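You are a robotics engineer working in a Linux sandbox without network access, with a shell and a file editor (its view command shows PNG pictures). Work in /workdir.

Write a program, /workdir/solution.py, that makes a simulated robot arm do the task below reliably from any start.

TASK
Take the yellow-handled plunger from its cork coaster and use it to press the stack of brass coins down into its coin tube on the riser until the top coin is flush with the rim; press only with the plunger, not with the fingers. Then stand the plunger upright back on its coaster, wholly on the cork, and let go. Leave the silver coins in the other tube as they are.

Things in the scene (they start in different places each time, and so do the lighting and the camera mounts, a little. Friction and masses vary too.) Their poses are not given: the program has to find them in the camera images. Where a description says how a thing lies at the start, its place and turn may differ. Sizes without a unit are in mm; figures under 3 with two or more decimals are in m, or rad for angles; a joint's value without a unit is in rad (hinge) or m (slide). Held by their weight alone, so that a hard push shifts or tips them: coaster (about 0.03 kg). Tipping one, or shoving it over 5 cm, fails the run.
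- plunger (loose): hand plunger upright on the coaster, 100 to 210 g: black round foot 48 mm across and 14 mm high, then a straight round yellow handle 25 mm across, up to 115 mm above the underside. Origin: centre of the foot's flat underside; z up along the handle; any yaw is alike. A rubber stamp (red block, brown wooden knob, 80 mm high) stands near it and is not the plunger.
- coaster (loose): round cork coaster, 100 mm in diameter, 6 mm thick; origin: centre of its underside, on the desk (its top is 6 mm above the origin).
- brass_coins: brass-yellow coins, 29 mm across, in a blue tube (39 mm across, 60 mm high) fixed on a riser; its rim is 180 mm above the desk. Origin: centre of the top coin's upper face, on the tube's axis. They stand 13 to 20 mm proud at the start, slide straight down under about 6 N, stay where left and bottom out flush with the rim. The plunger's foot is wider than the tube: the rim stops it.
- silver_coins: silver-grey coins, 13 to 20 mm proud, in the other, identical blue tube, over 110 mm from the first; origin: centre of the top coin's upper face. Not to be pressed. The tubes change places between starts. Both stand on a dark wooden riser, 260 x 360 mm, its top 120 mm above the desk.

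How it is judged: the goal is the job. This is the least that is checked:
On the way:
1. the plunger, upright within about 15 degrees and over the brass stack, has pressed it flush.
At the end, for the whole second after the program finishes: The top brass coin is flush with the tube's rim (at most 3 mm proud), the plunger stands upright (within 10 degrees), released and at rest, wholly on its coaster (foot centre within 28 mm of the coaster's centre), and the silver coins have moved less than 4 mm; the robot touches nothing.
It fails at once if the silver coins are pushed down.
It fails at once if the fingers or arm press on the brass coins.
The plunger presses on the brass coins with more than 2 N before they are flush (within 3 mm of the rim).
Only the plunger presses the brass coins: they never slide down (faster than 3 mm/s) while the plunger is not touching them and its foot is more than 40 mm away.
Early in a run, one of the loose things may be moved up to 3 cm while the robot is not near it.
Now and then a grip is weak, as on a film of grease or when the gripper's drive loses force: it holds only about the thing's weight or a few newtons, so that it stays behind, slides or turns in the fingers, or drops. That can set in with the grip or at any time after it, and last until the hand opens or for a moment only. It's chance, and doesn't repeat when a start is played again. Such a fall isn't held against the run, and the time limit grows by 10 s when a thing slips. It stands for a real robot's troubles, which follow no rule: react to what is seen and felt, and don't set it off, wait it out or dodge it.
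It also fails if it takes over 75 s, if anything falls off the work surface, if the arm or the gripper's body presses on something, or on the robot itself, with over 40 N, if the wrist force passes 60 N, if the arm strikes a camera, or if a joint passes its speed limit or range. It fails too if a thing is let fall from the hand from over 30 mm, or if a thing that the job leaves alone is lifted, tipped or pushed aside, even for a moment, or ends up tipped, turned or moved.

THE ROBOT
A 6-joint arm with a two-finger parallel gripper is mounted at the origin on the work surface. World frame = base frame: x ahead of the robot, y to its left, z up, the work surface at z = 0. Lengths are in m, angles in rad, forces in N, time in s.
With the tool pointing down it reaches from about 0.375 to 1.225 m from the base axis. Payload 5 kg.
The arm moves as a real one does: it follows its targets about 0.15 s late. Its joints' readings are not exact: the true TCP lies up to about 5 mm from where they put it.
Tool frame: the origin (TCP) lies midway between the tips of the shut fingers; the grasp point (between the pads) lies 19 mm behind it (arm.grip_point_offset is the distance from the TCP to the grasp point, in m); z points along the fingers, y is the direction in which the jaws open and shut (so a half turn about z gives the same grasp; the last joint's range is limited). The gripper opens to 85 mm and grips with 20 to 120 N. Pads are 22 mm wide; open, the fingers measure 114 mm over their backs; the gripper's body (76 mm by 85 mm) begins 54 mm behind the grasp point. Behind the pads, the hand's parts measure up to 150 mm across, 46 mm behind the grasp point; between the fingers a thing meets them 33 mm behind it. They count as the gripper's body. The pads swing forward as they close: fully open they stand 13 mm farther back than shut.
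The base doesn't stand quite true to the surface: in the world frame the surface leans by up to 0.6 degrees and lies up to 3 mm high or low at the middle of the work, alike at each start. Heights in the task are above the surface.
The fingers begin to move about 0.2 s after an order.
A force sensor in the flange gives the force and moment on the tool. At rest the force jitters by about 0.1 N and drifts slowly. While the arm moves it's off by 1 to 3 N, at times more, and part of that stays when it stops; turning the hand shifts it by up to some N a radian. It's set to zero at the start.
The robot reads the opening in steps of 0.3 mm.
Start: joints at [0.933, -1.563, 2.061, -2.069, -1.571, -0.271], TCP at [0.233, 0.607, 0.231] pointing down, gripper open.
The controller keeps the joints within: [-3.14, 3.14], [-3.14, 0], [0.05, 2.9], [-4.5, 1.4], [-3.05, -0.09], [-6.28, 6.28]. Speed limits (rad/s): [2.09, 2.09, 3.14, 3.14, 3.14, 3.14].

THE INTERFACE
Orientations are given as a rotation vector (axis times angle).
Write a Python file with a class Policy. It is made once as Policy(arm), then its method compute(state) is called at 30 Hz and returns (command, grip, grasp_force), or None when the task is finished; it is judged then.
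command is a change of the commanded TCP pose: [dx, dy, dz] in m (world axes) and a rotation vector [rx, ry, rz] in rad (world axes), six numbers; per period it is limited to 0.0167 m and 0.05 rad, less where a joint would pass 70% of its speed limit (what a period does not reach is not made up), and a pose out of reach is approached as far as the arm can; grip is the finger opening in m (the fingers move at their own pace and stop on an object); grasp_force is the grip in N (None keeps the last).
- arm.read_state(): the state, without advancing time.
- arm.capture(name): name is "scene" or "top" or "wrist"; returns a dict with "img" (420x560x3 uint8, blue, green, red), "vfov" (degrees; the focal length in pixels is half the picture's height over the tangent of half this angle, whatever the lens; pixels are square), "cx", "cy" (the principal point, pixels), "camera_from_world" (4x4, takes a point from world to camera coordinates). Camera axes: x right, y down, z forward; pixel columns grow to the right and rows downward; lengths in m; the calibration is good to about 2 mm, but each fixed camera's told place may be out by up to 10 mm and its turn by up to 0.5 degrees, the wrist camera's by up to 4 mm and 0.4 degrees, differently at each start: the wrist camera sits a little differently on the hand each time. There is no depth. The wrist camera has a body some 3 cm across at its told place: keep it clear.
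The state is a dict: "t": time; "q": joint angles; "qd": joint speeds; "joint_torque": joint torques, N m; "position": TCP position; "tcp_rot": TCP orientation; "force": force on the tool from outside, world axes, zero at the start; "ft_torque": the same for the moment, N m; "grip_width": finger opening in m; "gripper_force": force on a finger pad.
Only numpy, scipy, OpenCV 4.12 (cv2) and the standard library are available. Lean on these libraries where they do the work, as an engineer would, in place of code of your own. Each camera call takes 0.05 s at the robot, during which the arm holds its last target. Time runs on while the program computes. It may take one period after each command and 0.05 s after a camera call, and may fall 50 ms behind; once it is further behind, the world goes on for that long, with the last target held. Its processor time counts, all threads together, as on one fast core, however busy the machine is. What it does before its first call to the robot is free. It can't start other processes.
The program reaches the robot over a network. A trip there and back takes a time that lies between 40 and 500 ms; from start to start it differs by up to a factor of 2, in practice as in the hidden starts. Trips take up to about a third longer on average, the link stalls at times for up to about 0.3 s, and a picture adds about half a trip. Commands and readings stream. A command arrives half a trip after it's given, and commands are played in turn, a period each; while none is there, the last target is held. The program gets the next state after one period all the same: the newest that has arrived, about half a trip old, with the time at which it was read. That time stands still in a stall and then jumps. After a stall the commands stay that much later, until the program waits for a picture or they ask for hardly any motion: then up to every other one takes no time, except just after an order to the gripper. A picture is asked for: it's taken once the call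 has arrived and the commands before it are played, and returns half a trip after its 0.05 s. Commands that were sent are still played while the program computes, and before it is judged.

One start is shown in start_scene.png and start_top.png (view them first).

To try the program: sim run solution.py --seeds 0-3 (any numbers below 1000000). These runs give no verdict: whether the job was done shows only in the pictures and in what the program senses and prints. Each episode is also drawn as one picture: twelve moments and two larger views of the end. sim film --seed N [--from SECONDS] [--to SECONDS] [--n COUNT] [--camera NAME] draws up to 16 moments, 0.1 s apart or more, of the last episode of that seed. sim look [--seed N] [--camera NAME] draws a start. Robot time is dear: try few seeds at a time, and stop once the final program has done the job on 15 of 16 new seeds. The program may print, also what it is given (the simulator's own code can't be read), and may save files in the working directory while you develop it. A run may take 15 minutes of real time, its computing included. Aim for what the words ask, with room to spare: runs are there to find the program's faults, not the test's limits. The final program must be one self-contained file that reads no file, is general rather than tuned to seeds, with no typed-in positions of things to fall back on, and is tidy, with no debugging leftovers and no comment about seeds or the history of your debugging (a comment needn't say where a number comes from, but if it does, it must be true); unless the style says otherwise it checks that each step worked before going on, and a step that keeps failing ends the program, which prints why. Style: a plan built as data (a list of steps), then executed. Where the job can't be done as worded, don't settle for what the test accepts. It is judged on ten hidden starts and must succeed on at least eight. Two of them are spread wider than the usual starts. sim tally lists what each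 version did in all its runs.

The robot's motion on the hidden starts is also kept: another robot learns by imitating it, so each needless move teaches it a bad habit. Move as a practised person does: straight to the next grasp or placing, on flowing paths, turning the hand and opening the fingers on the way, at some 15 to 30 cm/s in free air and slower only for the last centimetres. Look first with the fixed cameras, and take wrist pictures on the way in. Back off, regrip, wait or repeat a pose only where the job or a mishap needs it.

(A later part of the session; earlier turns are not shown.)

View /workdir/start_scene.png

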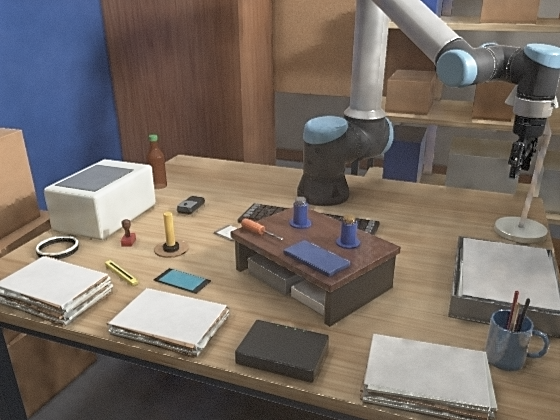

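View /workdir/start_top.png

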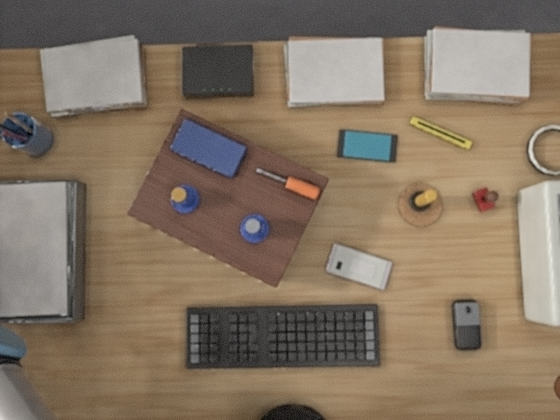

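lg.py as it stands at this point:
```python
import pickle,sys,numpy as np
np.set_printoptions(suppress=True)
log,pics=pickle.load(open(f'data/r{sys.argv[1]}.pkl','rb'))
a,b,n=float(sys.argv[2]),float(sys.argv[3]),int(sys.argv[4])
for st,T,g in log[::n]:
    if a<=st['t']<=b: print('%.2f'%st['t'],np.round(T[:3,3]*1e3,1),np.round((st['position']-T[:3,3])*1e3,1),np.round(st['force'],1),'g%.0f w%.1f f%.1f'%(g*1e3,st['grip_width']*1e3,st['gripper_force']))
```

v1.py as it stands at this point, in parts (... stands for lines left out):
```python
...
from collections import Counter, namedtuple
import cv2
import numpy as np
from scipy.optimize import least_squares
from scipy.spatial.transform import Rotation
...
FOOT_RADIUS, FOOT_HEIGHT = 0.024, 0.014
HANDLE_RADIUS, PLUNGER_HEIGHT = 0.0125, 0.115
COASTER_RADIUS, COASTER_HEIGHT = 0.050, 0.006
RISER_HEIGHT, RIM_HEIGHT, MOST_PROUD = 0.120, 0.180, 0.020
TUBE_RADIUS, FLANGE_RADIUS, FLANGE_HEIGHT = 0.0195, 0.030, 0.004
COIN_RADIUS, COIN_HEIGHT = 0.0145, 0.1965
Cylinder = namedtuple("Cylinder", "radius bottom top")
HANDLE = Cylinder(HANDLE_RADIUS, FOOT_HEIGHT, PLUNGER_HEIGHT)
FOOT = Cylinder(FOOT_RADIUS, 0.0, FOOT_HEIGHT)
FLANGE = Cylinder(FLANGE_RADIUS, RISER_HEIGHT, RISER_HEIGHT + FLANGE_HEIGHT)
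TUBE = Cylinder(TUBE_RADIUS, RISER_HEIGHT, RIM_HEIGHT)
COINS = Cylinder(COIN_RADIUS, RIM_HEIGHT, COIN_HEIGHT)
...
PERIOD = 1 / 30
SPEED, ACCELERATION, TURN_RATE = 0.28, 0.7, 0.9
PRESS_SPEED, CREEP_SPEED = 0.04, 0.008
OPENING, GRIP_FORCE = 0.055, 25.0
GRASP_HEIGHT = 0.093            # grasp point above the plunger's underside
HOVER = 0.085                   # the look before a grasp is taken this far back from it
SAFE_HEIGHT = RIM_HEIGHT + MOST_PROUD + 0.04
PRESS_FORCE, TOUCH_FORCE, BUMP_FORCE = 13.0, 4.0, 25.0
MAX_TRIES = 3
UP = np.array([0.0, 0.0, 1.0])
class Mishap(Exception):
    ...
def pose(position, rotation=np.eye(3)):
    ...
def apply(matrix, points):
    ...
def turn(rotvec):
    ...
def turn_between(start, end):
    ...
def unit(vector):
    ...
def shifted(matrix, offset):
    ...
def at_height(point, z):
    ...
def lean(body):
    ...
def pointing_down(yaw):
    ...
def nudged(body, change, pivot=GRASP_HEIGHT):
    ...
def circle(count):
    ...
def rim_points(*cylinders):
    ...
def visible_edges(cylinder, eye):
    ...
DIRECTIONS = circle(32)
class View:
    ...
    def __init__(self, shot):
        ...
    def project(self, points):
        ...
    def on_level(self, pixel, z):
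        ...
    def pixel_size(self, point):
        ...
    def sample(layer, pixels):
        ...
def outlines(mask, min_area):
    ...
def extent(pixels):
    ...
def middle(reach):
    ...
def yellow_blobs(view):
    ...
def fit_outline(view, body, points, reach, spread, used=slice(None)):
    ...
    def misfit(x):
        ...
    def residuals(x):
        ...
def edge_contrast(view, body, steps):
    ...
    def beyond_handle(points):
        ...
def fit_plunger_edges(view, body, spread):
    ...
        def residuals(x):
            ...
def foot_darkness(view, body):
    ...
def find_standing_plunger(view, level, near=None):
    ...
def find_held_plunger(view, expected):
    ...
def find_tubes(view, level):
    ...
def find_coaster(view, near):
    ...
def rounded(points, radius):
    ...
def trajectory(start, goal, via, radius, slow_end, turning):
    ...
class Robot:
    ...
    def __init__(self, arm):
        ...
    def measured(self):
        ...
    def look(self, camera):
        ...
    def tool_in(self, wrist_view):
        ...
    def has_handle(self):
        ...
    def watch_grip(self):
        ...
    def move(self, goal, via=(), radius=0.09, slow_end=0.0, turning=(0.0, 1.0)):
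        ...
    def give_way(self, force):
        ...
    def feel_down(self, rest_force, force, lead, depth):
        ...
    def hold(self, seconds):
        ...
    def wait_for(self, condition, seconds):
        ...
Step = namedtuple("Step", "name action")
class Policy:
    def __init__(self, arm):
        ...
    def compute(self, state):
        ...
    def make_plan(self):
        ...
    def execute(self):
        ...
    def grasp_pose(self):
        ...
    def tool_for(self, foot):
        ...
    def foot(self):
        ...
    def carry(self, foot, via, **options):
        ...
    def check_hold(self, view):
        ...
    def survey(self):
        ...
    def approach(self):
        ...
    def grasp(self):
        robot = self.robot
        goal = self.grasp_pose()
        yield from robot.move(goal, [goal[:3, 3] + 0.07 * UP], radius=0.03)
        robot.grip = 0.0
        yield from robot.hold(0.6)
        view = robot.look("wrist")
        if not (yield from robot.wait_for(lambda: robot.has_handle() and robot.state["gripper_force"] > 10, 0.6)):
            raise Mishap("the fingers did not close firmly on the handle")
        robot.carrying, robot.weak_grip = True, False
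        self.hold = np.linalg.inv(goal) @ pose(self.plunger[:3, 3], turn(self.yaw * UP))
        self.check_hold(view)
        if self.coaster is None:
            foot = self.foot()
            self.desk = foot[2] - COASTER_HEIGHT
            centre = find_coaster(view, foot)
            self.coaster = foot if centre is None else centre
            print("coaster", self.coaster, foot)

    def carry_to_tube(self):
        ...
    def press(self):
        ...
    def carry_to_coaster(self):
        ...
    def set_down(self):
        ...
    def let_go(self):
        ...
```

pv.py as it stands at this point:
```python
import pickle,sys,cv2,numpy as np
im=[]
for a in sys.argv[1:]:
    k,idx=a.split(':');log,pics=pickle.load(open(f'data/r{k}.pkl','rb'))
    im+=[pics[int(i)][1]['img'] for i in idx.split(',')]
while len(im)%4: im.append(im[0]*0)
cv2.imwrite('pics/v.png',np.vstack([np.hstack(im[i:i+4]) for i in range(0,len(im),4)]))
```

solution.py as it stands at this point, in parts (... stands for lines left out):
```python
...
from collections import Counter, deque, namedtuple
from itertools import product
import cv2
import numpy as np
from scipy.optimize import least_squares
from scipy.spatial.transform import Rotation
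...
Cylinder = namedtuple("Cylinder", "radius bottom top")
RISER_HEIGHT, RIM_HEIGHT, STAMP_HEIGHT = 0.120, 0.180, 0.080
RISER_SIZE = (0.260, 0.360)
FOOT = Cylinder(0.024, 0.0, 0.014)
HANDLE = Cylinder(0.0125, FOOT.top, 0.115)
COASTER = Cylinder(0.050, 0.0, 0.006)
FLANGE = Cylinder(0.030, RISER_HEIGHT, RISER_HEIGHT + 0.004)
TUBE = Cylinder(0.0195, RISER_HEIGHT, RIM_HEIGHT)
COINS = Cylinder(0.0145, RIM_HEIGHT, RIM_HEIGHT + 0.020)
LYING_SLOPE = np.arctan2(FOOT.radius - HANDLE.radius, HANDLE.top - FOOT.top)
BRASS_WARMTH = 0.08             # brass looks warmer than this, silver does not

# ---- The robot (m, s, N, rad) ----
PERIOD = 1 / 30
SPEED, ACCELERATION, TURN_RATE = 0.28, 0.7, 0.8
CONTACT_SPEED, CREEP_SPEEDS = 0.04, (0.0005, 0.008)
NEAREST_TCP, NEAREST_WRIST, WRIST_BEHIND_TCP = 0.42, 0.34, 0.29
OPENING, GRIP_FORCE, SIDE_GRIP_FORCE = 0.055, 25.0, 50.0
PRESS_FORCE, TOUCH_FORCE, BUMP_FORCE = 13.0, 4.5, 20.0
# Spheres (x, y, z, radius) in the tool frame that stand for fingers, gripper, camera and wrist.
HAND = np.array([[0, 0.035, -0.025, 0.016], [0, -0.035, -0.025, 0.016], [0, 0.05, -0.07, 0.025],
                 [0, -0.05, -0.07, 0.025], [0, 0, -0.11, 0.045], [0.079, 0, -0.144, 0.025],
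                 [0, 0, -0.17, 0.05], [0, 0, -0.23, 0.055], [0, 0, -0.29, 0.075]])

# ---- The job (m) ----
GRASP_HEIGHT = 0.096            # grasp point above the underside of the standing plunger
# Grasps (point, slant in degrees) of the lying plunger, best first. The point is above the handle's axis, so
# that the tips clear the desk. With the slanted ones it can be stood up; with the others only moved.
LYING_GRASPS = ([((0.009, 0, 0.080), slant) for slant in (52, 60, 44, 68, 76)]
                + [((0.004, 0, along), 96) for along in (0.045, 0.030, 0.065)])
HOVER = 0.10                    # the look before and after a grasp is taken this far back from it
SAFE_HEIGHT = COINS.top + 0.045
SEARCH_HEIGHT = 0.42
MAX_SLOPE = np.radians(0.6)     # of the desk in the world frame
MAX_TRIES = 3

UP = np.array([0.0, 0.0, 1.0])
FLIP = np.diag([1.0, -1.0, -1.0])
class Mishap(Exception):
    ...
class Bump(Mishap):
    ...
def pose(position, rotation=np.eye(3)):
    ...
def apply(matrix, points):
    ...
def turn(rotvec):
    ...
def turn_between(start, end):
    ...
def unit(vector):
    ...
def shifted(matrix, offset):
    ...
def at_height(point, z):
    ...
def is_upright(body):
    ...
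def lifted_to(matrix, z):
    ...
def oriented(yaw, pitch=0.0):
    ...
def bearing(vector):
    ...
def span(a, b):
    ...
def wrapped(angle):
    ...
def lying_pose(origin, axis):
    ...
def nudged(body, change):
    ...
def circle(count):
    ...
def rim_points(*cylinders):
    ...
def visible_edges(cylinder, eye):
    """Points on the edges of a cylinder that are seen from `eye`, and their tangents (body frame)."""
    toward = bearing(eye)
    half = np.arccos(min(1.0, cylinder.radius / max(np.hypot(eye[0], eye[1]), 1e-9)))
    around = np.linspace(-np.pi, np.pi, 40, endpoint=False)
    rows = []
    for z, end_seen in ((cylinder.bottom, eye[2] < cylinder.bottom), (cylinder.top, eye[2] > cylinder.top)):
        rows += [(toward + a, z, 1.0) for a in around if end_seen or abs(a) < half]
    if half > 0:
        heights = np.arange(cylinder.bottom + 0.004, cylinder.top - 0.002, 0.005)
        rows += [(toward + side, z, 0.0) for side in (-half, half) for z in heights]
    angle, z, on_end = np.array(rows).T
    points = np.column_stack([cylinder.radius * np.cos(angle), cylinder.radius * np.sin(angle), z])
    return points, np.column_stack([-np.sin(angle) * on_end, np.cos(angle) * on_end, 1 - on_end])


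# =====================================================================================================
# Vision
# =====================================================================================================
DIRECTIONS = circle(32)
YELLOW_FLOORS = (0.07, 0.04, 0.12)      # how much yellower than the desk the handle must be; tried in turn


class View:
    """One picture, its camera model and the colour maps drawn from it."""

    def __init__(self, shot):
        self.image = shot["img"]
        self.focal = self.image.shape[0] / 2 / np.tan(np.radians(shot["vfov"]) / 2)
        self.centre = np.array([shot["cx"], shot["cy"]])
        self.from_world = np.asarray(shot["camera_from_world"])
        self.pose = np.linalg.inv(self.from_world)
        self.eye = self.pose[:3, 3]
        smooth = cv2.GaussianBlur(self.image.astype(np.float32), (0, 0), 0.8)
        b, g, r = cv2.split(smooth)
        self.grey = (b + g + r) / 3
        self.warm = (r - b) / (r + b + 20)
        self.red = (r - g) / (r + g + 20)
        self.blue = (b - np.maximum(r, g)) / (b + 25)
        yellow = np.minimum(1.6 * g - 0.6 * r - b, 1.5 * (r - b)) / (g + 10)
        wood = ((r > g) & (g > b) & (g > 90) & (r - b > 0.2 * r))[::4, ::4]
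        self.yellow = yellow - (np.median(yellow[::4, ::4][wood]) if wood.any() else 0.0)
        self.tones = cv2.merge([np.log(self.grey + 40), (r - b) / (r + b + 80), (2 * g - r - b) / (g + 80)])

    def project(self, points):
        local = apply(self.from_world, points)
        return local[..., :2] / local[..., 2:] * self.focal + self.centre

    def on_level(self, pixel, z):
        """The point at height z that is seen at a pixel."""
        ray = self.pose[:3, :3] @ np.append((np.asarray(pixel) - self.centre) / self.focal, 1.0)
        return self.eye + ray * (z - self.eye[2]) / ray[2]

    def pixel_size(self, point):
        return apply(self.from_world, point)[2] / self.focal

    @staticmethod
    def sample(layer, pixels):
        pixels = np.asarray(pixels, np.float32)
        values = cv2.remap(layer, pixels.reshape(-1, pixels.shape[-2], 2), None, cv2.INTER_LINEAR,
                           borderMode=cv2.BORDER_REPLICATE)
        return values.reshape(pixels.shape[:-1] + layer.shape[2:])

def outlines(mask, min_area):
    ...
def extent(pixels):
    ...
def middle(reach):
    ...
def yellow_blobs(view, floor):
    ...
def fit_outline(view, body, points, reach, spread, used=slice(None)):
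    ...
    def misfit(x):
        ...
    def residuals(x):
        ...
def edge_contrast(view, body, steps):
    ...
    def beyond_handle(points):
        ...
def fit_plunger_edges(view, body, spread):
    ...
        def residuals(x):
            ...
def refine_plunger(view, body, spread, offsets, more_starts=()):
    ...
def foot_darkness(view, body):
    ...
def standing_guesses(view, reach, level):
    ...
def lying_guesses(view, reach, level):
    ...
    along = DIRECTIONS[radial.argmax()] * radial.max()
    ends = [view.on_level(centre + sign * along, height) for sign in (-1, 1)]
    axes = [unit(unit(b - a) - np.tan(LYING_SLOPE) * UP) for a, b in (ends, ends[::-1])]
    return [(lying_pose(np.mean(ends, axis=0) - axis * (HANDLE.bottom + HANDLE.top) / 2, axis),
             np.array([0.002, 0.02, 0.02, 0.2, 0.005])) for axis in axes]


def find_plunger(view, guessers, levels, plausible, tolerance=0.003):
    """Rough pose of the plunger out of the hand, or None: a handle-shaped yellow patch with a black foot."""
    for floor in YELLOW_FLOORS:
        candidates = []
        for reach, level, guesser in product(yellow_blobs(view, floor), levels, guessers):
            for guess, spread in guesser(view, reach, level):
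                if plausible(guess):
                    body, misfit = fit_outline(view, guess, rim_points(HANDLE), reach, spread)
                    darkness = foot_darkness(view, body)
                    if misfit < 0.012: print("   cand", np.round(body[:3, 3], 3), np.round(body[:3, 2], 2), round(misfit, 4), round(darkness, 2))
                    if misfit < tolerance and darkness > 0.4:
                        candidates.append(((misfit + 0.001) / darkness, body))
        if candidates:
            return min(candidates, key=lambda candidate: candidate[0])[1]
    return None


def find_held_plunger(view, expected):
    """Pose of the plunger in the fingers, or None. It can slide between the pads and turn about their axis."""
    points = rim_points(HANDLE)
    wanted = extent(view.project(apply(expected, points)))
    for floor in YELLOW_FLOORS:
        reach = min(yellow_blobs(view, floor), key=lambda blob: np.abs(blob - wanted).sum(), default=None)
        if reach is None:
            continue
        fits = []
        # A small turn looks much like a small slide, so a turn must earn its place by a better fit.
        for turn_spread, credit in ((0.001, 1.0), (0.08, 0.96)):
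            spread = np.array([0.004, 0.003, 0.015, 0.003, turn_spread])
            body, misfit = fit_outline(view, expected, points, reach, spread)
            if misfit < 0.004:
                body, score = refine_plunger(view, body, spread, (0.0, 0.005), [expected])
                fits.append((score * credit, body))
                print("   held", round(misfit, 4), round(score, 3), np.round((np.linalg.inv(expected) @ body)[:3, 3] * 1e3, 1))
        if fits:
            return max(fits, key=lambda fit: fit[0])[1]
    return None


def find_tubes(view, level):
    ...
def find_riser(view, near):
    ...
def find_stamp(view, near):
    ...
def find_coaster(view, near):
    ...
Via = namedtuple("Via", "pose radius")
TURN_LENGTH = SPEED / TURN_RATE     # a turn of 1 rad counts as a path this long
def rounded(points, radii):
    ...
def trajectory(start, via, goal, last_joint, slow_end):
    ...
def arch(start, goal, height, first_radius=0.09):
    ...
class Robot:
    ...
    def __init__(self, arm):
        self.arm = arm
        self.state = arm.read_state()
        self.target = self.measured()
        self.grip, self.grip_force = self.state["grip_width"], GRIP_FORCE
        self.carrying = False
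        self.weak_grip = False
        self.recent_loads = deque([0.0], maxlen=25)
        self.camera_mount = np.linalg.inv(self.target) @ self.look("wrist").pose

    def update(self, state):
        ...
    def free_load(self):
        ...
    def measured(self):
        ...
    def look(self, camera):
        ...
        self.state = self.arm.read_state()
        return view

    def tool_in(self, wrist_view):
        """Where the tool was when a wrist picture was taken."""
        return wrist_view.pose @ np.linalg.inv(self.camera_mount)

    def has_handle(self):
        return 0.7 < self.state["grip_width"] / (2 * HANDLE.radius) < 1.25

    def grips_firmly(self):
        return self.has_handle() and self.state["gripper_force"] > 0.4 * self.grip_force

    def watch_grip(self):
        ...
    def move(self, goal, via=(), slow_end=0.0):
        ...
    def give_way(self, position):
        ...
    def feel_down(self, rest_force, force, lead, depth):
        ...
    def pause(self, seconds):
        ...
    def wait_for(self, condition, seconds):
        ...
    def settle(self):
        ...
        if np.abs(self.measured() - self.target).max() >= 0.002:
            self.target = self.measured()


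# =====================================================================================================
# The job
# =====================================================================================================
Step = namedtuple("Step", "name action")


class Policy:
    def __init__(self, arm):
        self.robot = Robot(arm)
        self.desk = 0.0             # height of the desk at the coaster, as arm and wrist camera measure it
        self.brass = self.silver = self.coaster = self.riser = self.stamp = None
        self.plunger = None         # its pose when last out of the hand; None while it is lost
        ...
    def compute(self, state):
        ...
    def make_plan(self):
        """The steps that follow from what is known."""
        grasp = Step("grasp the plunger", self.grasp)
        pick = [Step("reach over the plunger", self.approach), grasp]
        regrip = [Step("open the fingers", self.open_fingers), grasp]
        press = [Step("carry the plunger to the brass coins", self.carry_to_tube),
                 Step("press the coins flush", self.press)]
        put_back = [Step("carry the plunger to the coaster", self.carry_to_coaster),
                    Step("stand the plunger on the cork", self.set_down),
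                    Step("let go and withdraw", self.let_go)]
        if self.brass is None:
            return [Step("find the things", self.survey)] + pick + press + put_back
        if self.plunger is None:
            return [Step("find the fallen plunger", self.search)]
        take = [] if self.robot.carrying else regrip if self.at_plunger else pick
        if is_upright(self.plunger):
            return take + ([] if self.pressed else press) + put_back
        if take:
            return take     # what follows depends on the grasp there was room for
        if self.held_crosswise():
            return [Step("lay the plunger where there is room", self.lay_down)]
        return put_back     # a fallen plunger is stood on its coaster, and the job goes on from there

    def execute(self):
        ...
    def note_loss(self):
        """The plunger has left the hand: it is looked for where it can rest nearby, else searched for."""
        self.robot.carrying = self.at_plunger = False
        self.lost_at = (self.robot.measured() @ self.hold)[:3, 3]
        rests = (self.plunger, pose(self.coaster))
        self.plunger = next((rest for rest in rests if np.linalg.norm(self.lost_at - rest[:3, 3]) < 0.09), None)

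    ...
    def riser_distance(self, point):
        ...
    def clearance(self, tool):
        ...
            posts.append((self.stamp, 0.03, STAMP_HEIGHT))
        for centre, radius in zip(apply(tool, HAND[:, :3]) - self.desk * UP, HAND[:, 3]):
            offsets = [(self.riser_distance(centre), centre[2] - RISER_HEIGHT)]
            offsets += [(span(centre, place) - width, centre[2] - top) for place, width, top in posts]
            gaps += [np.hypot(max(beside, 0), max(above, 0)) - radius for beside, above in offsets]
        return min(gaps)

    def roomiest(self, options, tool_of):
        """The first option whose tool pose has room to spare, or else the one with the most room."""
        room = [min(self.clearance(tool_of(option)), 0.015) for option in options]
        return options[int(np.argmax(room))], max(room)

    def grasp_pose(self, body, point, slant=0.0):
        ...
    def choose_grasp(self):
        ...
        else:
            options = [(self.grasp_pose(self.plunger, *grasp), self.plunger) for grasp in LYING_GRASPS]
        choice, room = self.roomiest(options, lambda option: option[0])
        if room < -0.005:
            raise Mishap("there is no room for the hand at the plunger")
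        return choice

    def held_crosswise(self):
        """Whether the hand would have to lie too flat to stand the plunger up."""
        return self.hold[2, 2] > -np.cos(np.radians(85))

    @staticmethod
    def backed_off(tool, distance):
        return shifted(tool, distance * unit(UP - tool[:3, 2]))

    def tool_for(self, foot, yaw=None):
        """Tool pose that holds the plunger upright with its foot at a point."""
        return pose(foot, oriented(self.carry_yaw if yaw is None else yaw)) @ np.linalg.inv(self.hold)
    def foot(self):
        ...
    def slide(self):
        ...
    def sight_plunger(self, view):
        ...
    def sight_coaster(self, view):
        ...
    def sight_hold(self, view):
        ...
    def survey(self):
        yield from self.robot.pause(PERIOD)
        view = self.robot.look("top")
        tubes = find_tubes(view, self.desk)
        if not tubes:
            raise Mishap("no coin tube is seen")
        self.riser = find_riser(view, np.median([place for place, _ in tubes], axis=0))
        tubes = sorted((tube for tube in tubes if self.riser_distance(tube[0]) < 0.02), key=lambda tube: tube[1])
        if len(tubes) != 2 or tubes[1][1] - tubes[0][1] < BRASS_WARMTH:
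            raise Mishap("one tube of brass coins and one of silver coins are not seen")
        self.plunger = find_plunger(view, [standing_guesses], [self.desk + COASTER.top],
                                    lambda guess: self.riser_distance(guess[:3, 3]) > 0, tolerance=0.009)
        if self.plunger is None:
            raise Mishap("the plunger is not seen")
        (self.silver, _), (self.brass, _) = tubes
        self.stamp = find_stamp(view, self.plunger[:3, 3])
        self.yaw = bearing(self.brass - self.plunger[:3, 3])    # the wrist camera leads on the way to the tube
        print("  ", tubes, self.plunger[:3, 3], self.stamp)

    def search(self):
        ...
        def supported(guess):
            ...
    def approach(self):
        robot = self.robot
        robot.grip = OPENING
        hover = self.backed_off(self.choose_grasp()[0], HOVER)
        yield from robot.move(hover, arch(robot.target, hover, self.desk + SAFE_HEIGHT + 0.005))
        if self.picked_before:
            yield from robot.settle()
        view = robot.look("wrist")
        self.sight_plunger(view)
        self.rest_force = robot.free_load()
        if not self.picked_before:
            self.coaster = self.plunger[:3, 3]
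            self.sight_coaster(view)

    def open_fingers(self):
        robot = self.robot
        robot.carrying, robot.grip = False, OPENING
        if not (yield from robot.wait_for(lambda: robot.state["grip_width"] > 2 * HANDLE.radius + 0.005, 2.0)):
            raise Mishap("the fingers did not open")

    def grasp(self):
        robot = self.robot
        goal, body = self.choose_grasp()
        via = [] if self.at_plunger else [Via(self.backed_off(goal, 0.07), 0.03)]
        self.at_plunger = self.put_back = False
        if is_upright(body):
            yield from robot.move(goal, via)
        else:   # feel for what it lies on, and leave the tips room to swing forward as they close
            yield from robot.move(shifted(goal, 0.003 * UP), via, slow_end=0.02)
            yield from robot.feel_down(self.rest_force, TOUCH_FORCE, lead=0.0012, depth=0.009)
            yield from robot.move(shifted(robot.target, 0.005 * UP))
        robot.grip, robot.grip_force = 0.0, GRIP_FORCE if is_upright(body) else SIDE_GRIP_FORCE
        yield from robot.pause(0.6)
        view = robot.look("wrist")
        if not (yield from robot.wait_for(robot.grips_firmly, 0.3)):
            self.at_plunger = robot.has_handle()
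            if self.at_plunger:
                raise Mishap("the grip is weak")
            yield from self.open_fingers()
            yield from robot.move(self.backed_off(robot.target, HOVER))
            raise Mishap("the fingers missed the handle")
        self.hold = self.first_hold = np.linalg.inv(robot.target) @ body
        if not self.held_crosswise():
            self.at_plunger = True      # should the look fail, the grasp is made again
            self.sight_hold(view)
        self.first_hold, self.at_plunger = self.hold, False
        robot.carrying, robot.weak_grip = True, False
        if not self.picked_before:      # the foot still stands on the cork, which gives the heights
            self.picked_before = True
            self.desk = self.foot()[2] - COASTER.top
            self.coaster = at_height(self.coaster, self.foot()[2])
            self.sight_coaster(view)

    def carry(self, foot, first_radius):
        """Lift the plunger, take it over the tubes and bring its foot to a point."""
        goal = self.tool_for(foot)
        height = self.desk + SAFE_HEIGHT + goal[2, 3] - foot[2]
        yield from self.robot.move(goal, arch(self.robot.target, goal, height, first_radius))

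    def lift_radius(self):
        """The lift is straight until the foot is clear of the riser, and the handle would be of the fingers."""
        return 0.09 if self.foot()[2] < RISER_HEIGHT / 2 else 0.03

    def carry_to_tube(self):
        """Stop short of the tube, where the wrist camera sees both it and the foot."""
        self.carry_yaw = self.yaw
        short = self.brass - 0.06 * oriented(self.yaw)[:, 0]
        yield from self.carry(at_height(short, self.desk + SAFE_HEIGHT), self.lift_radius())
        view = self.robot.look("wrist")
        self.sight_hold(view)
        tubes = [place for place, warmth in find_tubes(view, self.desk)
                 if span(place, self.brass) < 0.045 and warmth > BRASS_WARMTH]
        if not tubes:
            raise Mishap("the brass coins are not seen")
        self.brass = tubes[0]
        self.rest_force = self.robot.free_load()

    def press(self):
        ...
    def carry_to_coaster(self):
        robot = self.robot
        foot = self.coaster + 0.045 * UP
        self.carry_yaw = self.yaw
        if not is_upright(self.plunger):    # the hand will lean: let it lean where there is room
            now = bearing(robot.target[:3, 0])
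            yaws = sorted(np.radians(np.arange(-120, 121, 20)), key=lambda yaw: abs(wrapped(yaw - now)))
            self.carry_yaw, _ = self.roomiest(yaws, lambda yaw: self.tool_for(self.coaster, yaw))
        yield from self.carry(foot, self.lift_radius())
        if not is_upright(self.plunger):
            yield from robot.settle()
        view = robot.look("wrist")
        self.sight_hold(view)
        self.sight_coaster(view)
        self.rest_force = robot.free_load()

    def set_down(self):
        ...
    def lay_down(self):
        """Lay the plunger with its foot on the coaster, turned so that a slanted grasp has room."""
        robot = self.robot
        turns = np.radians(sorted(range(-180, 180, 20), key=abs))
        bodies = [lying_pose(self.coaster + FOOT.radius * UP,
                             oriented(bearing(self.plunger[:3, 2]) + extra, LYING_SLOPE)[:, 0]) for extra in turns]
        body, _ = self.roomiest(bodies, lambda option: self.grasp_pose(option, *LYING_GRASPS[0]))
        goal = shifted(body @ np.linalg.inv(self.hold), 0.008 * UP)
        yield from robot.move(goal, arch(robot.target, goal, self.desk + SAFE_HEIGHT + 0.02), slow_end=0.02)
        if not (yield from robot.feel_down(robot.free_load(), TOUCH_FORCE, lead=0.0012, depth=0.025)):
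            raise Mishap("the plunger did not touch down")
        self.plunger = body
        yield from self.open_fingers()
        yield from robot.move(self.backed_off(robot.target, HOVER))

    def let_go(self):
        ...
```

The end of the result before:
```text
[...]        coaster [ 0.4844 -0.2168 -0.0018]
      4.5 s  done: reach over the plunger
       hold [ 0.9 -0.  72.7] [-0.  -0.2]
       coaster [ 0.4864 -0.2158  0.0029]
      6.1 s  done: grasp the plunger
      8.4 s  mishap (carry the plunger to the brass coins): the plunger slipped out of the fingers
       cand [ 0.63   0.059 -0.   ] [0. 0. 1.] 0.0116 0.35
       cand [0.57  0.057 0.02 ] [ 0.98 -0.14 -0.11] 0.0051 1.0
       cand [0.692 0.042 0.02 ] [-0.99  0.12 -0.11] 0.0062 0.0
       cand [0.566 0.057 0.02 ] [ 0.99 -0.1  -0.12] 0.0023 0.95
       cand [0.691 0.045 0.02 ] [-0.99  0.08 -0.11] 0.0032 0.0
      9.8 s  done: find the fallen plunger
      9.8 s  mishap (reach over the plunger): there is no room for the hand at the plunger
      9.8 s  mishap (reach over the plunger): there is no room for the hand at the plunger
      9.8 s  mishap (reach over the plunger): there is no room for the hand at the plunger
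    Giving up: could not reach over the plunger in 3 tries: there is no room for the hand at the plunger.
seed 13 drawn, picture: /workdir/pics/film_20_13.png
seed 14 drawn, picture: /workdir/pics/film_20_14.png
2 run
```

```bash
cd /workdir; python3 pv.py 110640:4,5,6,7 88652:4 852028:4,7; python3 lg.py 852028 13.0 14.5 1
```

View /workdir/pics/v.png

View /workdir/pics/film_20_14.png

```text
13.19 [ 615.3 -180.3   83. ] [-0.  -0.  -1.8] [-0.1 -0.2  0.2] g0 w24.4 f27.4
13.22 [ 615.3 -180.3   84.8] [-0.   0.  -3.5] [-0.5  0.  -0.3] g0 w24.4 f27.4
13.25 [ 615.3 -180.3   87.4] [-0.  -0.  -6.1] [-0.1 -0.1 -0.1] g0 w24.4 f27.4
13.28 [ 615.3 -180.3   90.8] [-0.   0.  -9.6] [ 0.2 -0.1  0. ] g0 w24.4 f27.4
13.32 [ 615.3 -180.3   95. ] [ -0.    0.  -13.8] [-0.4 -0.1 -0.1] g0 w24.4 f27.4
13.37 [ 615.3 -180.3  100. ] [ -0.   -0.  -18.7] [ 0.1 -0.1 -0.2] g0 w24.4 f27.5
13.38 [ 615.3 -180.3  105.7] [ -0.    0.  -24.4] [ 0.1 -0.2 -1.2] g0 w24.4 f27.4
13.42 [ 615.3 -180.3  112.2] [ -0.1   0.  -30.8] [-0.2  0.1 -1.8] g0 w24.4 f27.4
13.46 [ 615.3 -180.3  119.4] [ -0.1   0.1 -37.6] [-0.1 -0.2 -2.1] g0 w24.4 f27.4
13.48 [ 615.3 -180.3  127.5] [ -0.1   0.1 -45.2] [-0.4 -0.3 -2.1] g0 w24.4 f27.4
13.53 [ 615.3 -180.3  136.2] [ -0.2   0.1 -52.8] [-0.2 -0.6 -2.2] g0 w24.4 f27.4
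13.56 [ 615.3 -180.3  145.5] [ -0.2   0.1 -60.5] [-0.3 -0.8 -1.8] g0 w24.4 f27.4
13.57 [ 615.3 -180.3  154.7] [ -0.2   0.1 -69.2] [ 0.2 -0.7 -2.3] g0 w24.4 f27.4
13.61 [ 615.3 -180.3  164. ] [ -0.2   0.2 -75.7] [ 2.5  0.5 -2. ] g0 w24.4 f25.4
13.64 [ 615.3 -180.3  173.2] [ -0.3   0.2 -81.9] [-0.3 -0.5 -3.2] g0 w24.4 f26.1
13.68 [ 615.3 -180.3  182.5] [ -0.3   0.2 -86.4] [-0.9 -0.6 -3. ] g0 w24.4 f26.1
13.72 [ 615.3 -180.3  191.7] [ -0.3   0.1 -89.6] [-0.7 -1.2 -2.2] g0 w24.4 f17.9
13.76 [ 615.3 -180.3  201. ] [ -0.2   0.1 -93.2] [ 0.3 -0.7 -2.9] g0 w24.7 f15.6
13.79 [ 615.3 -180.3  210.2] [ -0.2   0.  -96. ] [-0.6 -1.1 -2.1] g0 w24.7 f14.8
13.82 [ 615.3 -180.3  219.5] [ -0.1   0.  -98.2] [-0.3 -1.  -1.8] g0 w24.7 f13.8
13.86 [ 615.3 -180.3  228.7] [  0.   -0.  -99.6] [-0.1 -0.5 -0.4] g0 w24.7 f11.5
13.89 [ 615.3 -180.1  237.9] [   0.1   -0.3 -100.6] [-0.4 -0.5  0. ] g0 w24.7 f8.2
13.93 [ 615.2 -179.5  246.4] [   0.4   -1.  -100.5] [-1.   0.5  0.2] g0 w24.4 f3.9
13.97 [ 615.  -178.4  254.7] [  0.7  -2.2 -97.8] [ 0.7 -0.4 -0.7] g0 w18.2 f0.0
14.00 [ 614.8 -177.4  261.8] [  0.9  -3.2 -95.8] [ 0.3  0.3 -0.6] g0 w12.6 f0.0
14.00 [ 614.6 -176.6  267.7] [   1.1   -4.  -101.7] [ 0.3  0.3 -0.6] g0 w12.6 f0.0
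14.03 [ 614.5 -176.   272.4] [  1.3  -4.7 -97.3] [ 0.4 -0.4 -0.3] g0 w7.3 f0.0
14.09 [ 614.4 -175.5  275.9] [  1.4  -5.2 -84.8] [ 1.  -0.1  0.5] g0 w0.3 f0.0
14.12 [ 614.4 -175.2  278.2] [  1.5  -5.5 -78. ] [0.9 0.4 0.1] g0 w0.0 f0.0
14.17 [ 614.4 -175.   279.4] [  1.5  -5.6 -67.6] [ 0.3 -0.2 -0.4] g0 w0.0 f0.0
14.19 [ 614.4 -175.   279.4] [  1.5  -5.6 -60.8] [ 0.8 -0.7 -0.1] g0 w0.0 f0.0
14.22 [ 614.3 -174.8  280.3] [  1.5  -5.5 -55. ] [ 1.9 -0.4  0.3] g55 w0.0 f0.0
14.25 [ 614.3 -174.6  281.1] [  1.6  -5.3 -47.2] [ 1.  -1.3  0.5] g55 w0.0 f0.0
14.29 [ 614.2 -174.2  282.8] [  1.5  -5.  -39. ] [ 0.2 -1.6  1.1] g55 w0.0 f0.0
14.32 [ 614.  -173.6  285.3] [  1.5  -5.  -34.3] [-0.4 -0.7  0.8] g55 w0.0 f0.0
14.36 [ 613.9 -172.8  288.6] [  1.5  -5.1 -31.1] [-0.3 -1.5  0.5] g55 w0.0 f0.0
14.39 [ 613.6 -171.8  292.6] [  1.6  -5.5 -29.5] [-0.2 -0.7  1.1] g55 w0.0 f0.0
14.42 [ 613.4 -170.7  297.3] [  1.8  -6.2 -30.6] [-0.2 -0.8  0.8] g55 w0.0 f0.0
14.45 [ 613.1 -169.3  302.8] [  2.   -7.1 -32.2] [ 0.1 -0.   0.7] g55 w0.0 f0.0
14.49 [ 612.7 -167.8  308.9] [  2.2  -8.1 -34.8] [-0.4 -0.3  0.9] g55 w0.0 f0.0
```

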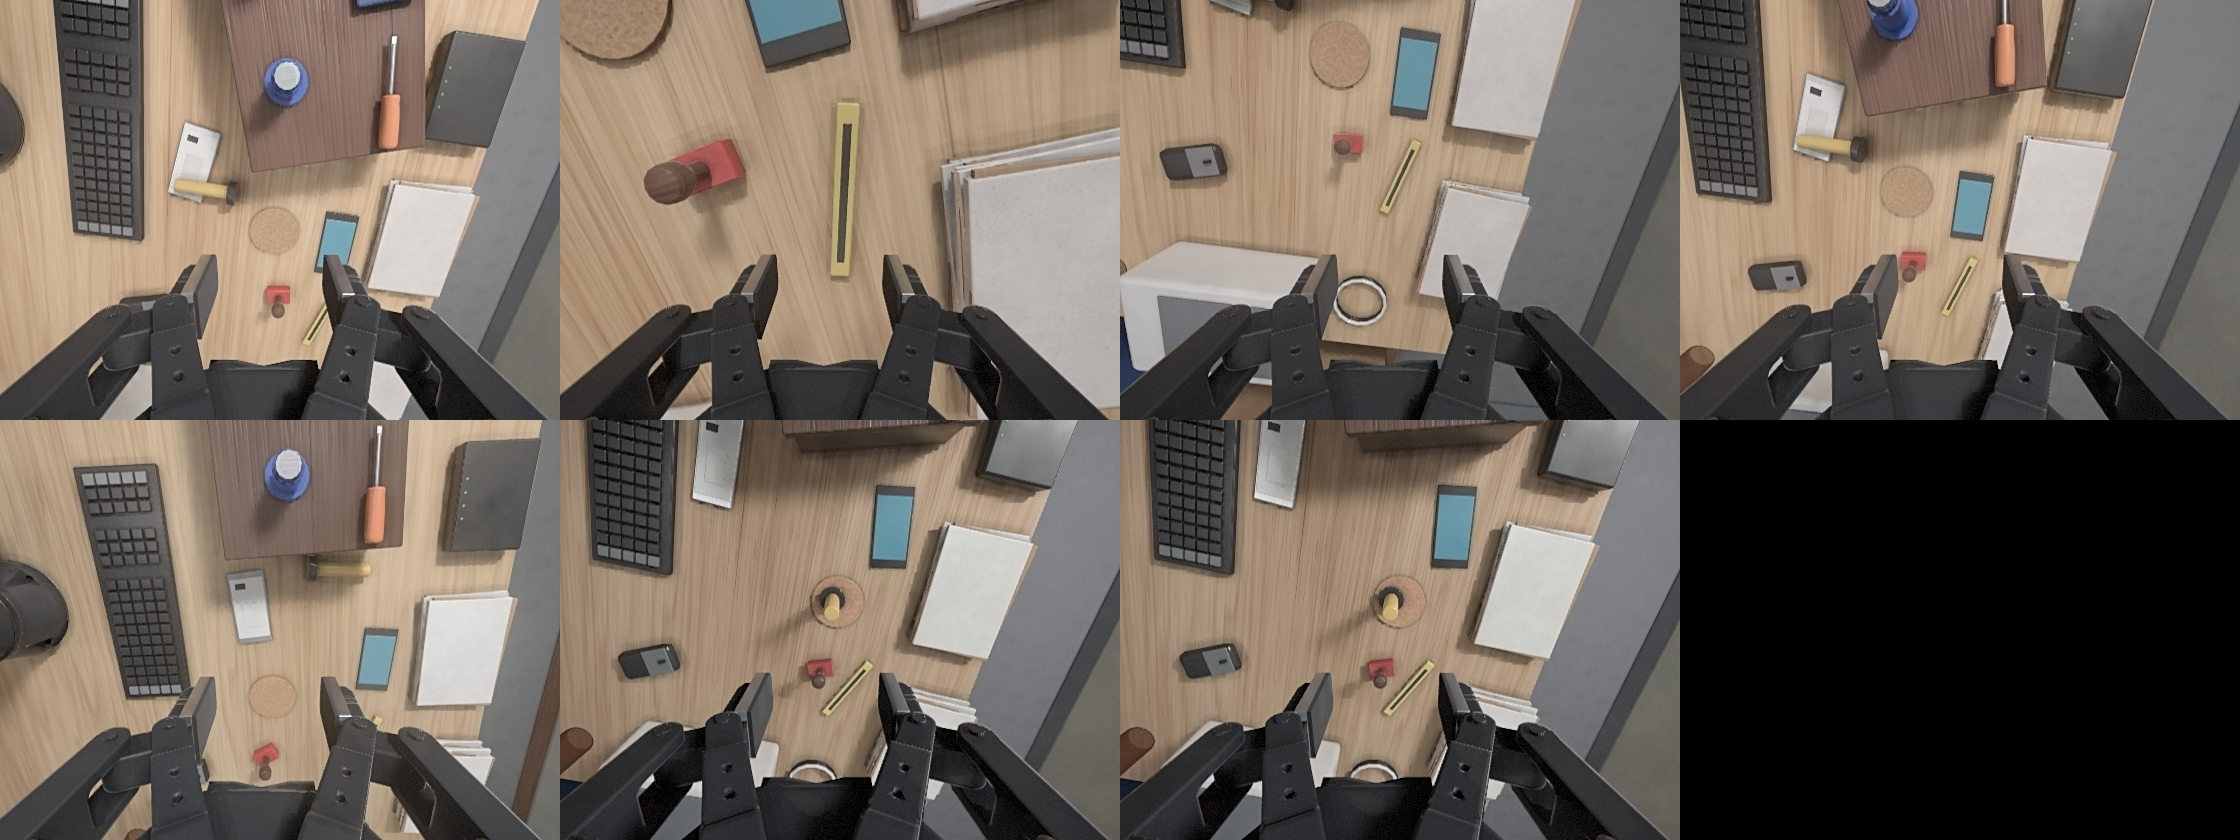

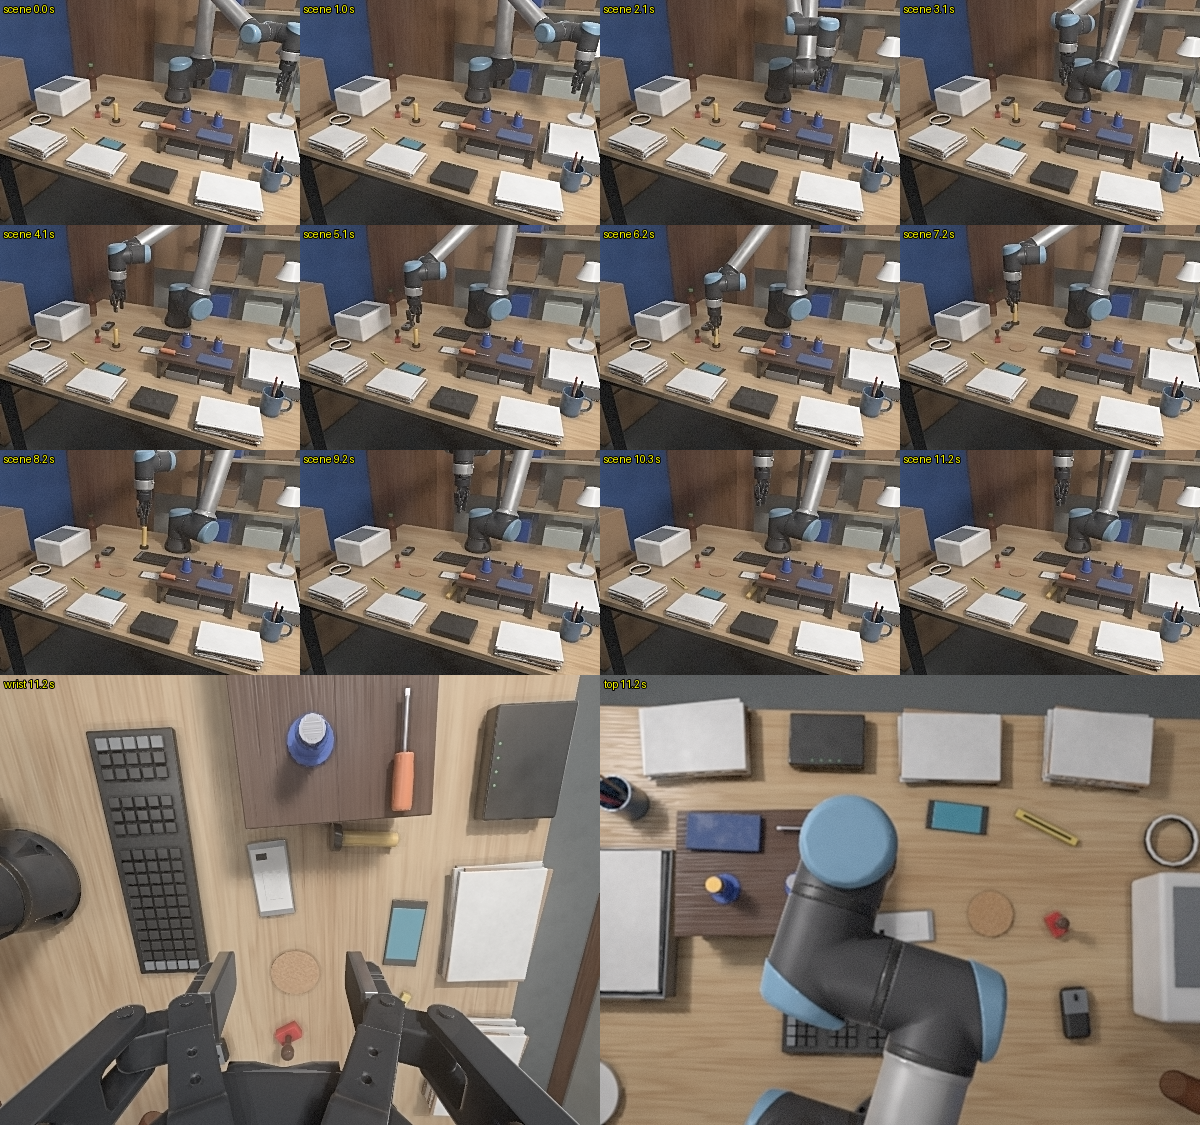

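```bash
cd /workdir; python3 - <<'E'
s=open('solution.py').read()
def rep(a,b):
    global s
    assert s.count(a)==1,(s.count(a),a)
    s=s.replace(a,b)
def between(a,b,new):
    global s
    i=s.index(a); j=s.index(b,i); s=s[:i]+new+s[j:]
rep("GRASP_HEIGHT = 0.096","GRASP_HEIGHT = 0.092")
between("# Grasps (point, slant","HOVER = 0.10",'''SIDE_GRASP = (0.009, 0, 0.080)  # grasp point on the lying plunger: above its axis, so the tips clear the desk
SIDE_SLANTS = np.radians([52, 60, 44, 68, 76])      # of the hand from the lying plunger's axis, best first
PINCH_ROLLS = np.radians([30, 45])                  # of the hand about that axis, to pinch the foot's rim
''')
between("def find_plunger(","def find_held_plunger",'''def is_striped(view, body):
    """Whether a dark line runs along the middle of the handle; the plunger has none."""
    axis = apply(body, np.linspace(0.03, 0.10, 12)[:, None] * UP)
    across = 0.007 * unit(np.cross(body[:3, 2], axis[0] - view.eye))
    lines = view.sample(view.grey, view.project([axis + k * across for k in np.linspace(-1, 1, 5)]))
    lines = np.median(lines, axis=1)
    return lines[1:4].min() < 0.85 * min(lines[0], lines[4])


def find_plunger(view, guessers, levels, plausible):
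    """Rough pose of the plunger out of the hand, or None: a handle-shaped yellow patch with a black foot."""
    candidates = []
    for floor in YELLOW_FLOORS:
        for reach, level, guesser in product(yellow_blobs(view, floor), levels, guessers):
            for guess, spread in guesser(view, reach, level):
                if not plausible(guess):
                    continue
                body, misfit = fit_outline(view, guess, rim_points(HANDLE), reach, spread)
                misfit /= 0.001 + 2.5 * view.pixel_size(body[:3, 3])      # as a share of what is tolerated
                darkness = foot_darkness(view, body)
                if misfit < 1.3: print("   cand", np.round(body[:3, 3], 3), np.round(body[:3, 2], 2), round(misfit, 2), round(darkness, 2), is_striped(view, body))
                if misfit < 1 and darkness > 0.5 and (is_upright(body) or not is_striped(view, body)):
                    candidates.append(((misfit + 0.2) / darkness, body))
        if any(cost < 0.8 for cost, _ in candidates):
            break
    return min(candidates, key=lambda candidate: candidate[0], default=(None, None))[1]


''')
rep(", tolerance=0.009)",")")
rep('''    def has_handle(self):
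        return 0.7 < self.state["grip_width"] / (2 * HANDLE.radius) < 1.25''','''    def has_plunger(self):
        return 0.7 < self.state["grip_width"] / self.grip_span < 1.25''')
s=s.replace("has_handle","has_plunger")
rep("        self.carrying = False\n        self.weak","        self.grip_span = 2 * HANDLE.radius      # the opening to expect with the plunger in the fingers\n        self.carrying = False\n        self.weak")
rep('Step = namedtuple("Step", "name action")\n','''Step = namedtuple("Step", "name action")
Grasp = namedtuple("Grasp", "tool plunger span force")
''')
between("    def roomiest","    @staticmethod\n    def backed_off",'''    def roomiest(self, options, tools_of):
        """The first option whose tool poses have room to spare, or else the one with the most; and its room."""
        room = [min(0.02, *map(self.clearance, tools_of(option))) for option in options]
        return options[int(np.argmax(room))], max(room)

    def handle_grasp(self, plunger, point, slant, force):
        """A grasp across the handle at a point, the hand slanted from the plunger's axis."""
        tool = plunger @ pose(point, oriented(0.0, slant) @ FLIP) @ pose(self.robot.arm.grip_point_offset * UP)
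        return Grasp(tool, plunger, 2 * HANDLE.radius, force)

    def side_grasps(self, plunger):
        """Grasps of the lying plunger with which it can be stood up."""
        return [self.handle_grasp(plunger, SIDE_GRASP, slant, LYING_GRIP_FORCE) for slant in SIDE_SLANTS]

    def foot_pinches(self, plunger):
        """Grasps on the rim of the lying plunger's foot; they fit beside a wall, but serve only to move it."""
        grasps = []
        for roll in PINCH_ROLLS:
            pair = []
            for side in (1, -1):
                out = oriented(side * roll)[:, 0]
                axes = np.column_stack([np.cross(side * UP, out), -side * UP, -out])
                tool = plunger @ pose((HANDLE.radius + 0.001) * out + FOOT.top / 2 * UP, axes)
                pair.append(Grasp(tool, plunger, FOOT.top, LYING_GRIP_FORCE))
            grasps += sorted(pair, key=lambda grasp: -self.clearance(grasp.tool))
        return grasps

    def choose_grasp(self):
        if is_upright(self.plunger):
            options = [self.handle_grasp(pose(self.plunger[:3, 3], oriented(self.yaw + extra)),
                                         GRASP_HEIGHT * UP, 0.0, GRIP_FORCE)
                       for extra in np.radians([0, -30, 30, -60, 60, -90])]
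        else:
            options = self.side_grasps(self.plunger) + self.foot_pinches(self.plunger)
        grasp, room = self.roomiest(options, lambda option: [option.tool])
        if room < -0.005:
            raise Mishap("there is no room for the hand at the plunger")
        return grasp

    def held_by_foot(self):
        return self.robot.grip_span == FOOT.top

''')
s=s.replace("held_crosswise","held_by_foot").replace("SIDE_GRIP_FORCE","LYING_GRIP_FORCE")
rep("self.choose_grasp()[0]","self.choose_grasp().tool")
rep("goal, body = self.choose_grasp()","goal, body, robot.grip_span, robot.grip_force = self.choose_grasp()")
rep("        robot.grip, robot.grip_force = 0.0, GRIP_FORCE if is_upright(body) else LYING_GRIP_FORCE\n","        robot.grip = 0.0\n")
rep("robot.move(shifted(goal, 0.003 * UP), via, slow_end=0.02)","robot.move(goal, via, slow_end=0.02)")
rep("lead=0.0012, depth=0.009","lead=0.0012, depth=0.010")
rep("lambda yaw: self.tool_for(self.coaster, yaw))","lambda yaw: [self.tool_for(self.coaster, yaw)])")
rep('robot.state["grip_width"] > 2 * HANDLE.radius + 0.005','robot.state["grip_width"] > robot.grip_span + 0.005')
rep("the fingers missed the handle","the fingers missed the plunger")
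rep("if np.linalg.norm(self.lost_at - rest[:3, 3]) < 0.09), None)","if span(self.lost_at, rest[:3, 3]) < 0.03), None)")
between("    def carry(self","    def carry_to_tube",'''    def carry(self, goal, slow_end=0.0):
        """Lift the plunger, take it over the tubes and bring the tool to a pose."""
        start, via = self.robot.target, []
        if not is_upright(start @ self.hold):       # draw it out from whatever it rolled against
            start = start @ pose(-0.06 * UP)
            via = [Via(start, 0.03)]
        hang = goal[2, 3] - (goal @ self.hold)[2, 3]
        # The lift is straight until the foot is above the riser and the fingers would be off the handle.
        radius = 0.09 if self.foot()[2] < RISER_HEIGHT / 2 else 0.03
        via += arch(start, goal, self.desk + SAFE_HEIGHT + hang, radius)
        yield from self.robot.move(goal, via, slow_end)

''')
rep("self.carry(at_height(short, self.desk + SAFE_HEIGHT), self.lift_radius())","self.carry(self.tool_for(at_height(short, self.desk + SAFE_HEIGHT)))")
rep("self.carry(foot, self.lift_radius())","self.carry(self.tool_for(self.coaster + 0.045 * UP))")
rep("        foot = self.coaster + 0.045 * UP\n","")
between("        body, _ = self.roomiest(bodies","        if not (yield from robot.feel_down(robot.free_load()",'''        to_tool = np.linalg.inv(self.hold)
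        body, _ = self.roomiest(bodies, lambda option: [option @ to_tool, self.side_grasps(option)[0].tool])
        yield from self.carry(shifted(body @ to_tool, 0.008 * UP), slow_end=0.03)
''')
open('solution.py','w').write(s)
E
cat > t4.py <<'E'
import pickle,numpy as np,solution as S,time
np.set_printoptions(precision=3,suppress=True)
for k,idx in (('110640',(4,5,7)),('88652',(4,)),('244119',(5,6)),('195541',(4,5)),('852028',(4,))):
  log,pics=pickle.load(open(f'data/r{k}.pkl','rb'))
  for i in idx:
    t=time.time();v=S.View(pics[i][1]);b=S.find_plunger(v,[S.standing_guesses,S.lying_guesses],[.003,.12,.19],lambda g:True)
    print(k,i,None if b is None else (b[:3,3],b[:3,2]),time.time()-t)
E
python3 t4.py; python3 - <<'E'
import sys; sys.path.insert(0,'/workdir')
import solution as S,numpy as np
for side in (1,-1):
    out=S.oriented(side*.5)[:,0]; A=np.column_stack([np.cross(side*S.UP,out),-side*S.UP,-out]); print(np.linalg.det(A),A[:,0])
E
```

```text
   cand [ 0.678 -0.405  0.027] [ 0.35  0.93 -0.11] 0.27 0.0 True
   cand [ 0.715 -0.283  0.031] [-0.25 -0.96 -0.11] 0.35 0.61 True
   cand [ 0.681 -0.2    0.139] [-0.16 -0.98 -0.12] 1.03 0.61 True
   cand [ 0.494 -0.067  0.024] [-0.99 -0.04 -0.11] 0.61 1.0 False
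   cand [ 0.368 -0.065  0.023] [ 0.99 -0.05 -0.11] 0.78 0.0 False
   cand [ 0.677 -0.405  0.027] [ 0.35  0.93 -0.11] 0.23 0.0 True
   cand [ 0.715 -0.283  0.031] [-0.26 -0.96 -0.11] 0.36 0.61 True
   cand [ 0.682 -0.2    0.139] [-0.18 -0.98 -0.12] 0.98 0.67 True
   cand [ 0.494 -0.066  0.024] [-0.99 -0.04 -0.11] 0.38 1.0 False
   cand [ 0.367 -0.067  0.024] [ 0.99 -0.02 -0.11] 0.53 0.09 False
110640 4 (array([ 0.494, -0.066,  0.024]), array([-0.993, -0.04 , -0.114])) 0.09105420112609863
   cand [ 0.724 -0.271  0.187] [0. 0. 1.] 0.22 0.21 False
   cand [ 0.724 -0.271  0.187] [0. 0. 1.] 0.22 0.21 False
   cand [ 0.724 -0.272  0.189] [0. 0. 1.] 0.0 0.21 False
110640 5 None 0.0660252571105957
   cand [ 0.714 -0.19   0.149] [-0.27 -0.96 -0.11] 0.54 0.0 True
   cand [ 0.676 -0.313  0.145] [ 0.32  0.94 -0.11] 0.39 0.0 True
   cand [ 0.703 -0.153  0.206] [-0.19 -0.98 -0.12] 0.75 0.0 True
   cand [ 0.487 -0.064  0.023] [-0.99 -0.07 -0.12] 0.85 1.0 False
   cand [ 0.367 -0.071  0.022] [ 0.99  0.04 -0.11] 1.22 0.0 False
   cand [ 0.5   -0.038  0.12 ] [0. 0. 1.] 0.98 0.53 False
   cand [ 0.714 -0.189  0.15 ] [-0.27 -0.96 -0.11] 0.58 0.0 True
   cand [ 0.675 -0.313  0.145] [ 0.34  0.93 -0.11] 0.37 0.0 True
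   cand [ 0.703 -0.153  0.207] [-0.19 -0.97 -0.12] 0.68 0.0 True
   cand [ 0.489 -0.065  0.023] [-0.99 -0.04 -0.12] 0.6 1.0 False
   cand [ 0.367 -0.068  0.023] [ 0.99  0.01 -0.11] 0.96 0.0 False
   cand [ 0.5   -0.037  0.12 ] [-0.  0.  1.] 0.93 0.53 False
110640 7 (array([ 0.489, -0.065,  0.023]), array([-0.992, -0.042, -0.117])) 0.10456633567810059
   cand [0.57  0.058 0.023] [ 0.98 -0.14 -0.12] 0.97 1.0 False
   cand [0.687 0.044 0.023] [-0.99  0.1  -0.11] 1.14 0.0 False
   cand [0.593 0.075 0.12 ] [0. 0. 1.] 1.29 0.24 False
   cand [0.574 0.083 0.19 ] [0. 0. 1.] 1.02 0.24 False
   cand [0.566 0.057 0.023] [ 0.99 -0.1  -0.12] 0.45 0.95 False
   cand [0.69  0.045 0.023] [-0.99  0.08 -0.11] 0.61 0.0 False
   cand [0.575 0.083 0.19 ] [0. 0. 1.] 1.04 0.24 False
88652 4 (array([0.566, 0.057, 0.023]), array([ 0.988, -0.103, -0.115])) 0.12344908714294434
   cand [ 0.647 -0.172  0.029] [-0.64  0.76 -0.11] 0.2 1.0 False
   cand [ 0.567 -0.071  0.034] [ 0.61 -0.78 -0.11] 0.38 0.5 False
   cand [ 0.593 -0.039  0.12 ] [0. 0. 1.] 1.28 0.53 False
   cand [0.53  0.066 0.003] [0. 0. 1.] 0.27 0.06 False
   cand [0.537 0.084 0.12 ] [0. 0. 1.] 0.95 0.0 False
244119 5 (array([ 0.647, -0.172,  0.029]), array([-0.635,  0.764, -0.113])) 0.07715845108032227
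   cand [ 0.656 -0.162  0.023] [-0.67  0.74 -0.11] 0.21 1.0 False
   cand [ 0.57  -0.068  0.023] [ 0.68 -0.73 -0.11] 0.27 0.42 False
   cand [ 0.599 -0.125  0.203] [ 0. -0.  1.] 0.14 0.25 False
244119 6 (array([ 0.656, -0.162,  0.023]), array([-0.666,  0.738, -0.111])) 0.051270246505737305
   cand [ 0.72  -0.224  0.148] [-0.6  -0.79 -0.11] 0.62 0.0 True
   cand [ 0.639 -0.321  0.147] [ 0.69  0.72 -0.11] 0.58 0.0 True
   cand [ 0.696 -0.202  0.202] [-0.53 -0.84 -0.11] 1.22 0.0 True
   cand [ 0.621 -0.305  0.202] [ 0.64  0.76 -0.11] 1.25 1.0 True
   cand [ 0.631 -0.178  0.023] [ 0.98  0.17 -0.12] 0.28 1.0 False
   cand [ 0.755 -0.154  0.023] [-0.97 -0.21 -0.11] 0.49 0.0 False
   cand [ 0.616 -0.142  0.19 ] [-0.  0.  1.] 1.13 0.65 False
195541 4 (array([ 0.631, -0.178,  0.023]), array([ 0.978,  0.175, -0.116])) 0.04674887657165527
   cand [ 0.774 -0.266  0.043] [-0.62 -0.78 -0.1 ] 0.75 0.37 True
   cand [ 0.688 -0.37   0.032] [ 0.68  0.72 -0.12] 0.43 0.0 True
   cand [ 0.757 -0.153  0.049] [-0.97 -0.21 -0.11] 0.28 0.95 False
   cand [ 0.63  -0.181  0.04 ] [ 0.97  0.22 -0.12] 0.15 0.94 False
   cand [ 0.781 -0.146  0.186] [0.01 0.   1.  ] 1.07 1.0 False
195541 5 (array([ 0.63 , -0.181,  0.04 ]), array([ 0.969,  0.219, -0.118])) 0.04184222221374512
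   cand [ 0.629 -0.348  0.147] [ 0.5   0.86 -0.11] 0.49 0.0 False
   cand [ 0.688 -0.233  0.151] [-0.42 -0.9  -0.11] 0.66 0.0 False
   cand [ 0.62  -0.316  0.206] [ 0.52  0.85 -0.11] 1.04 0.0 True
   cand [ 0.674 -0.2    0.208] [-0.34 -0.93 -0.12] 0.67 0.0 False
   cand [ 0.614 -0.179  0.003] [-0. -0.  1.] 0.22 1.0 False
   cand [ 0.609 -0.146  0.12 ] [-0.  0.  1.] 0.8 0.25 False
852028 4 (array([ 0.614, -0.179,  0.003]), array([-0., -0.,  1.])) 0.056301116943359375
0.9999999999999999 [-0.47942554  0.87758256  0.        ]
0.9999999999999999 [-0.47942554 -0.87758256  0.        ]
```

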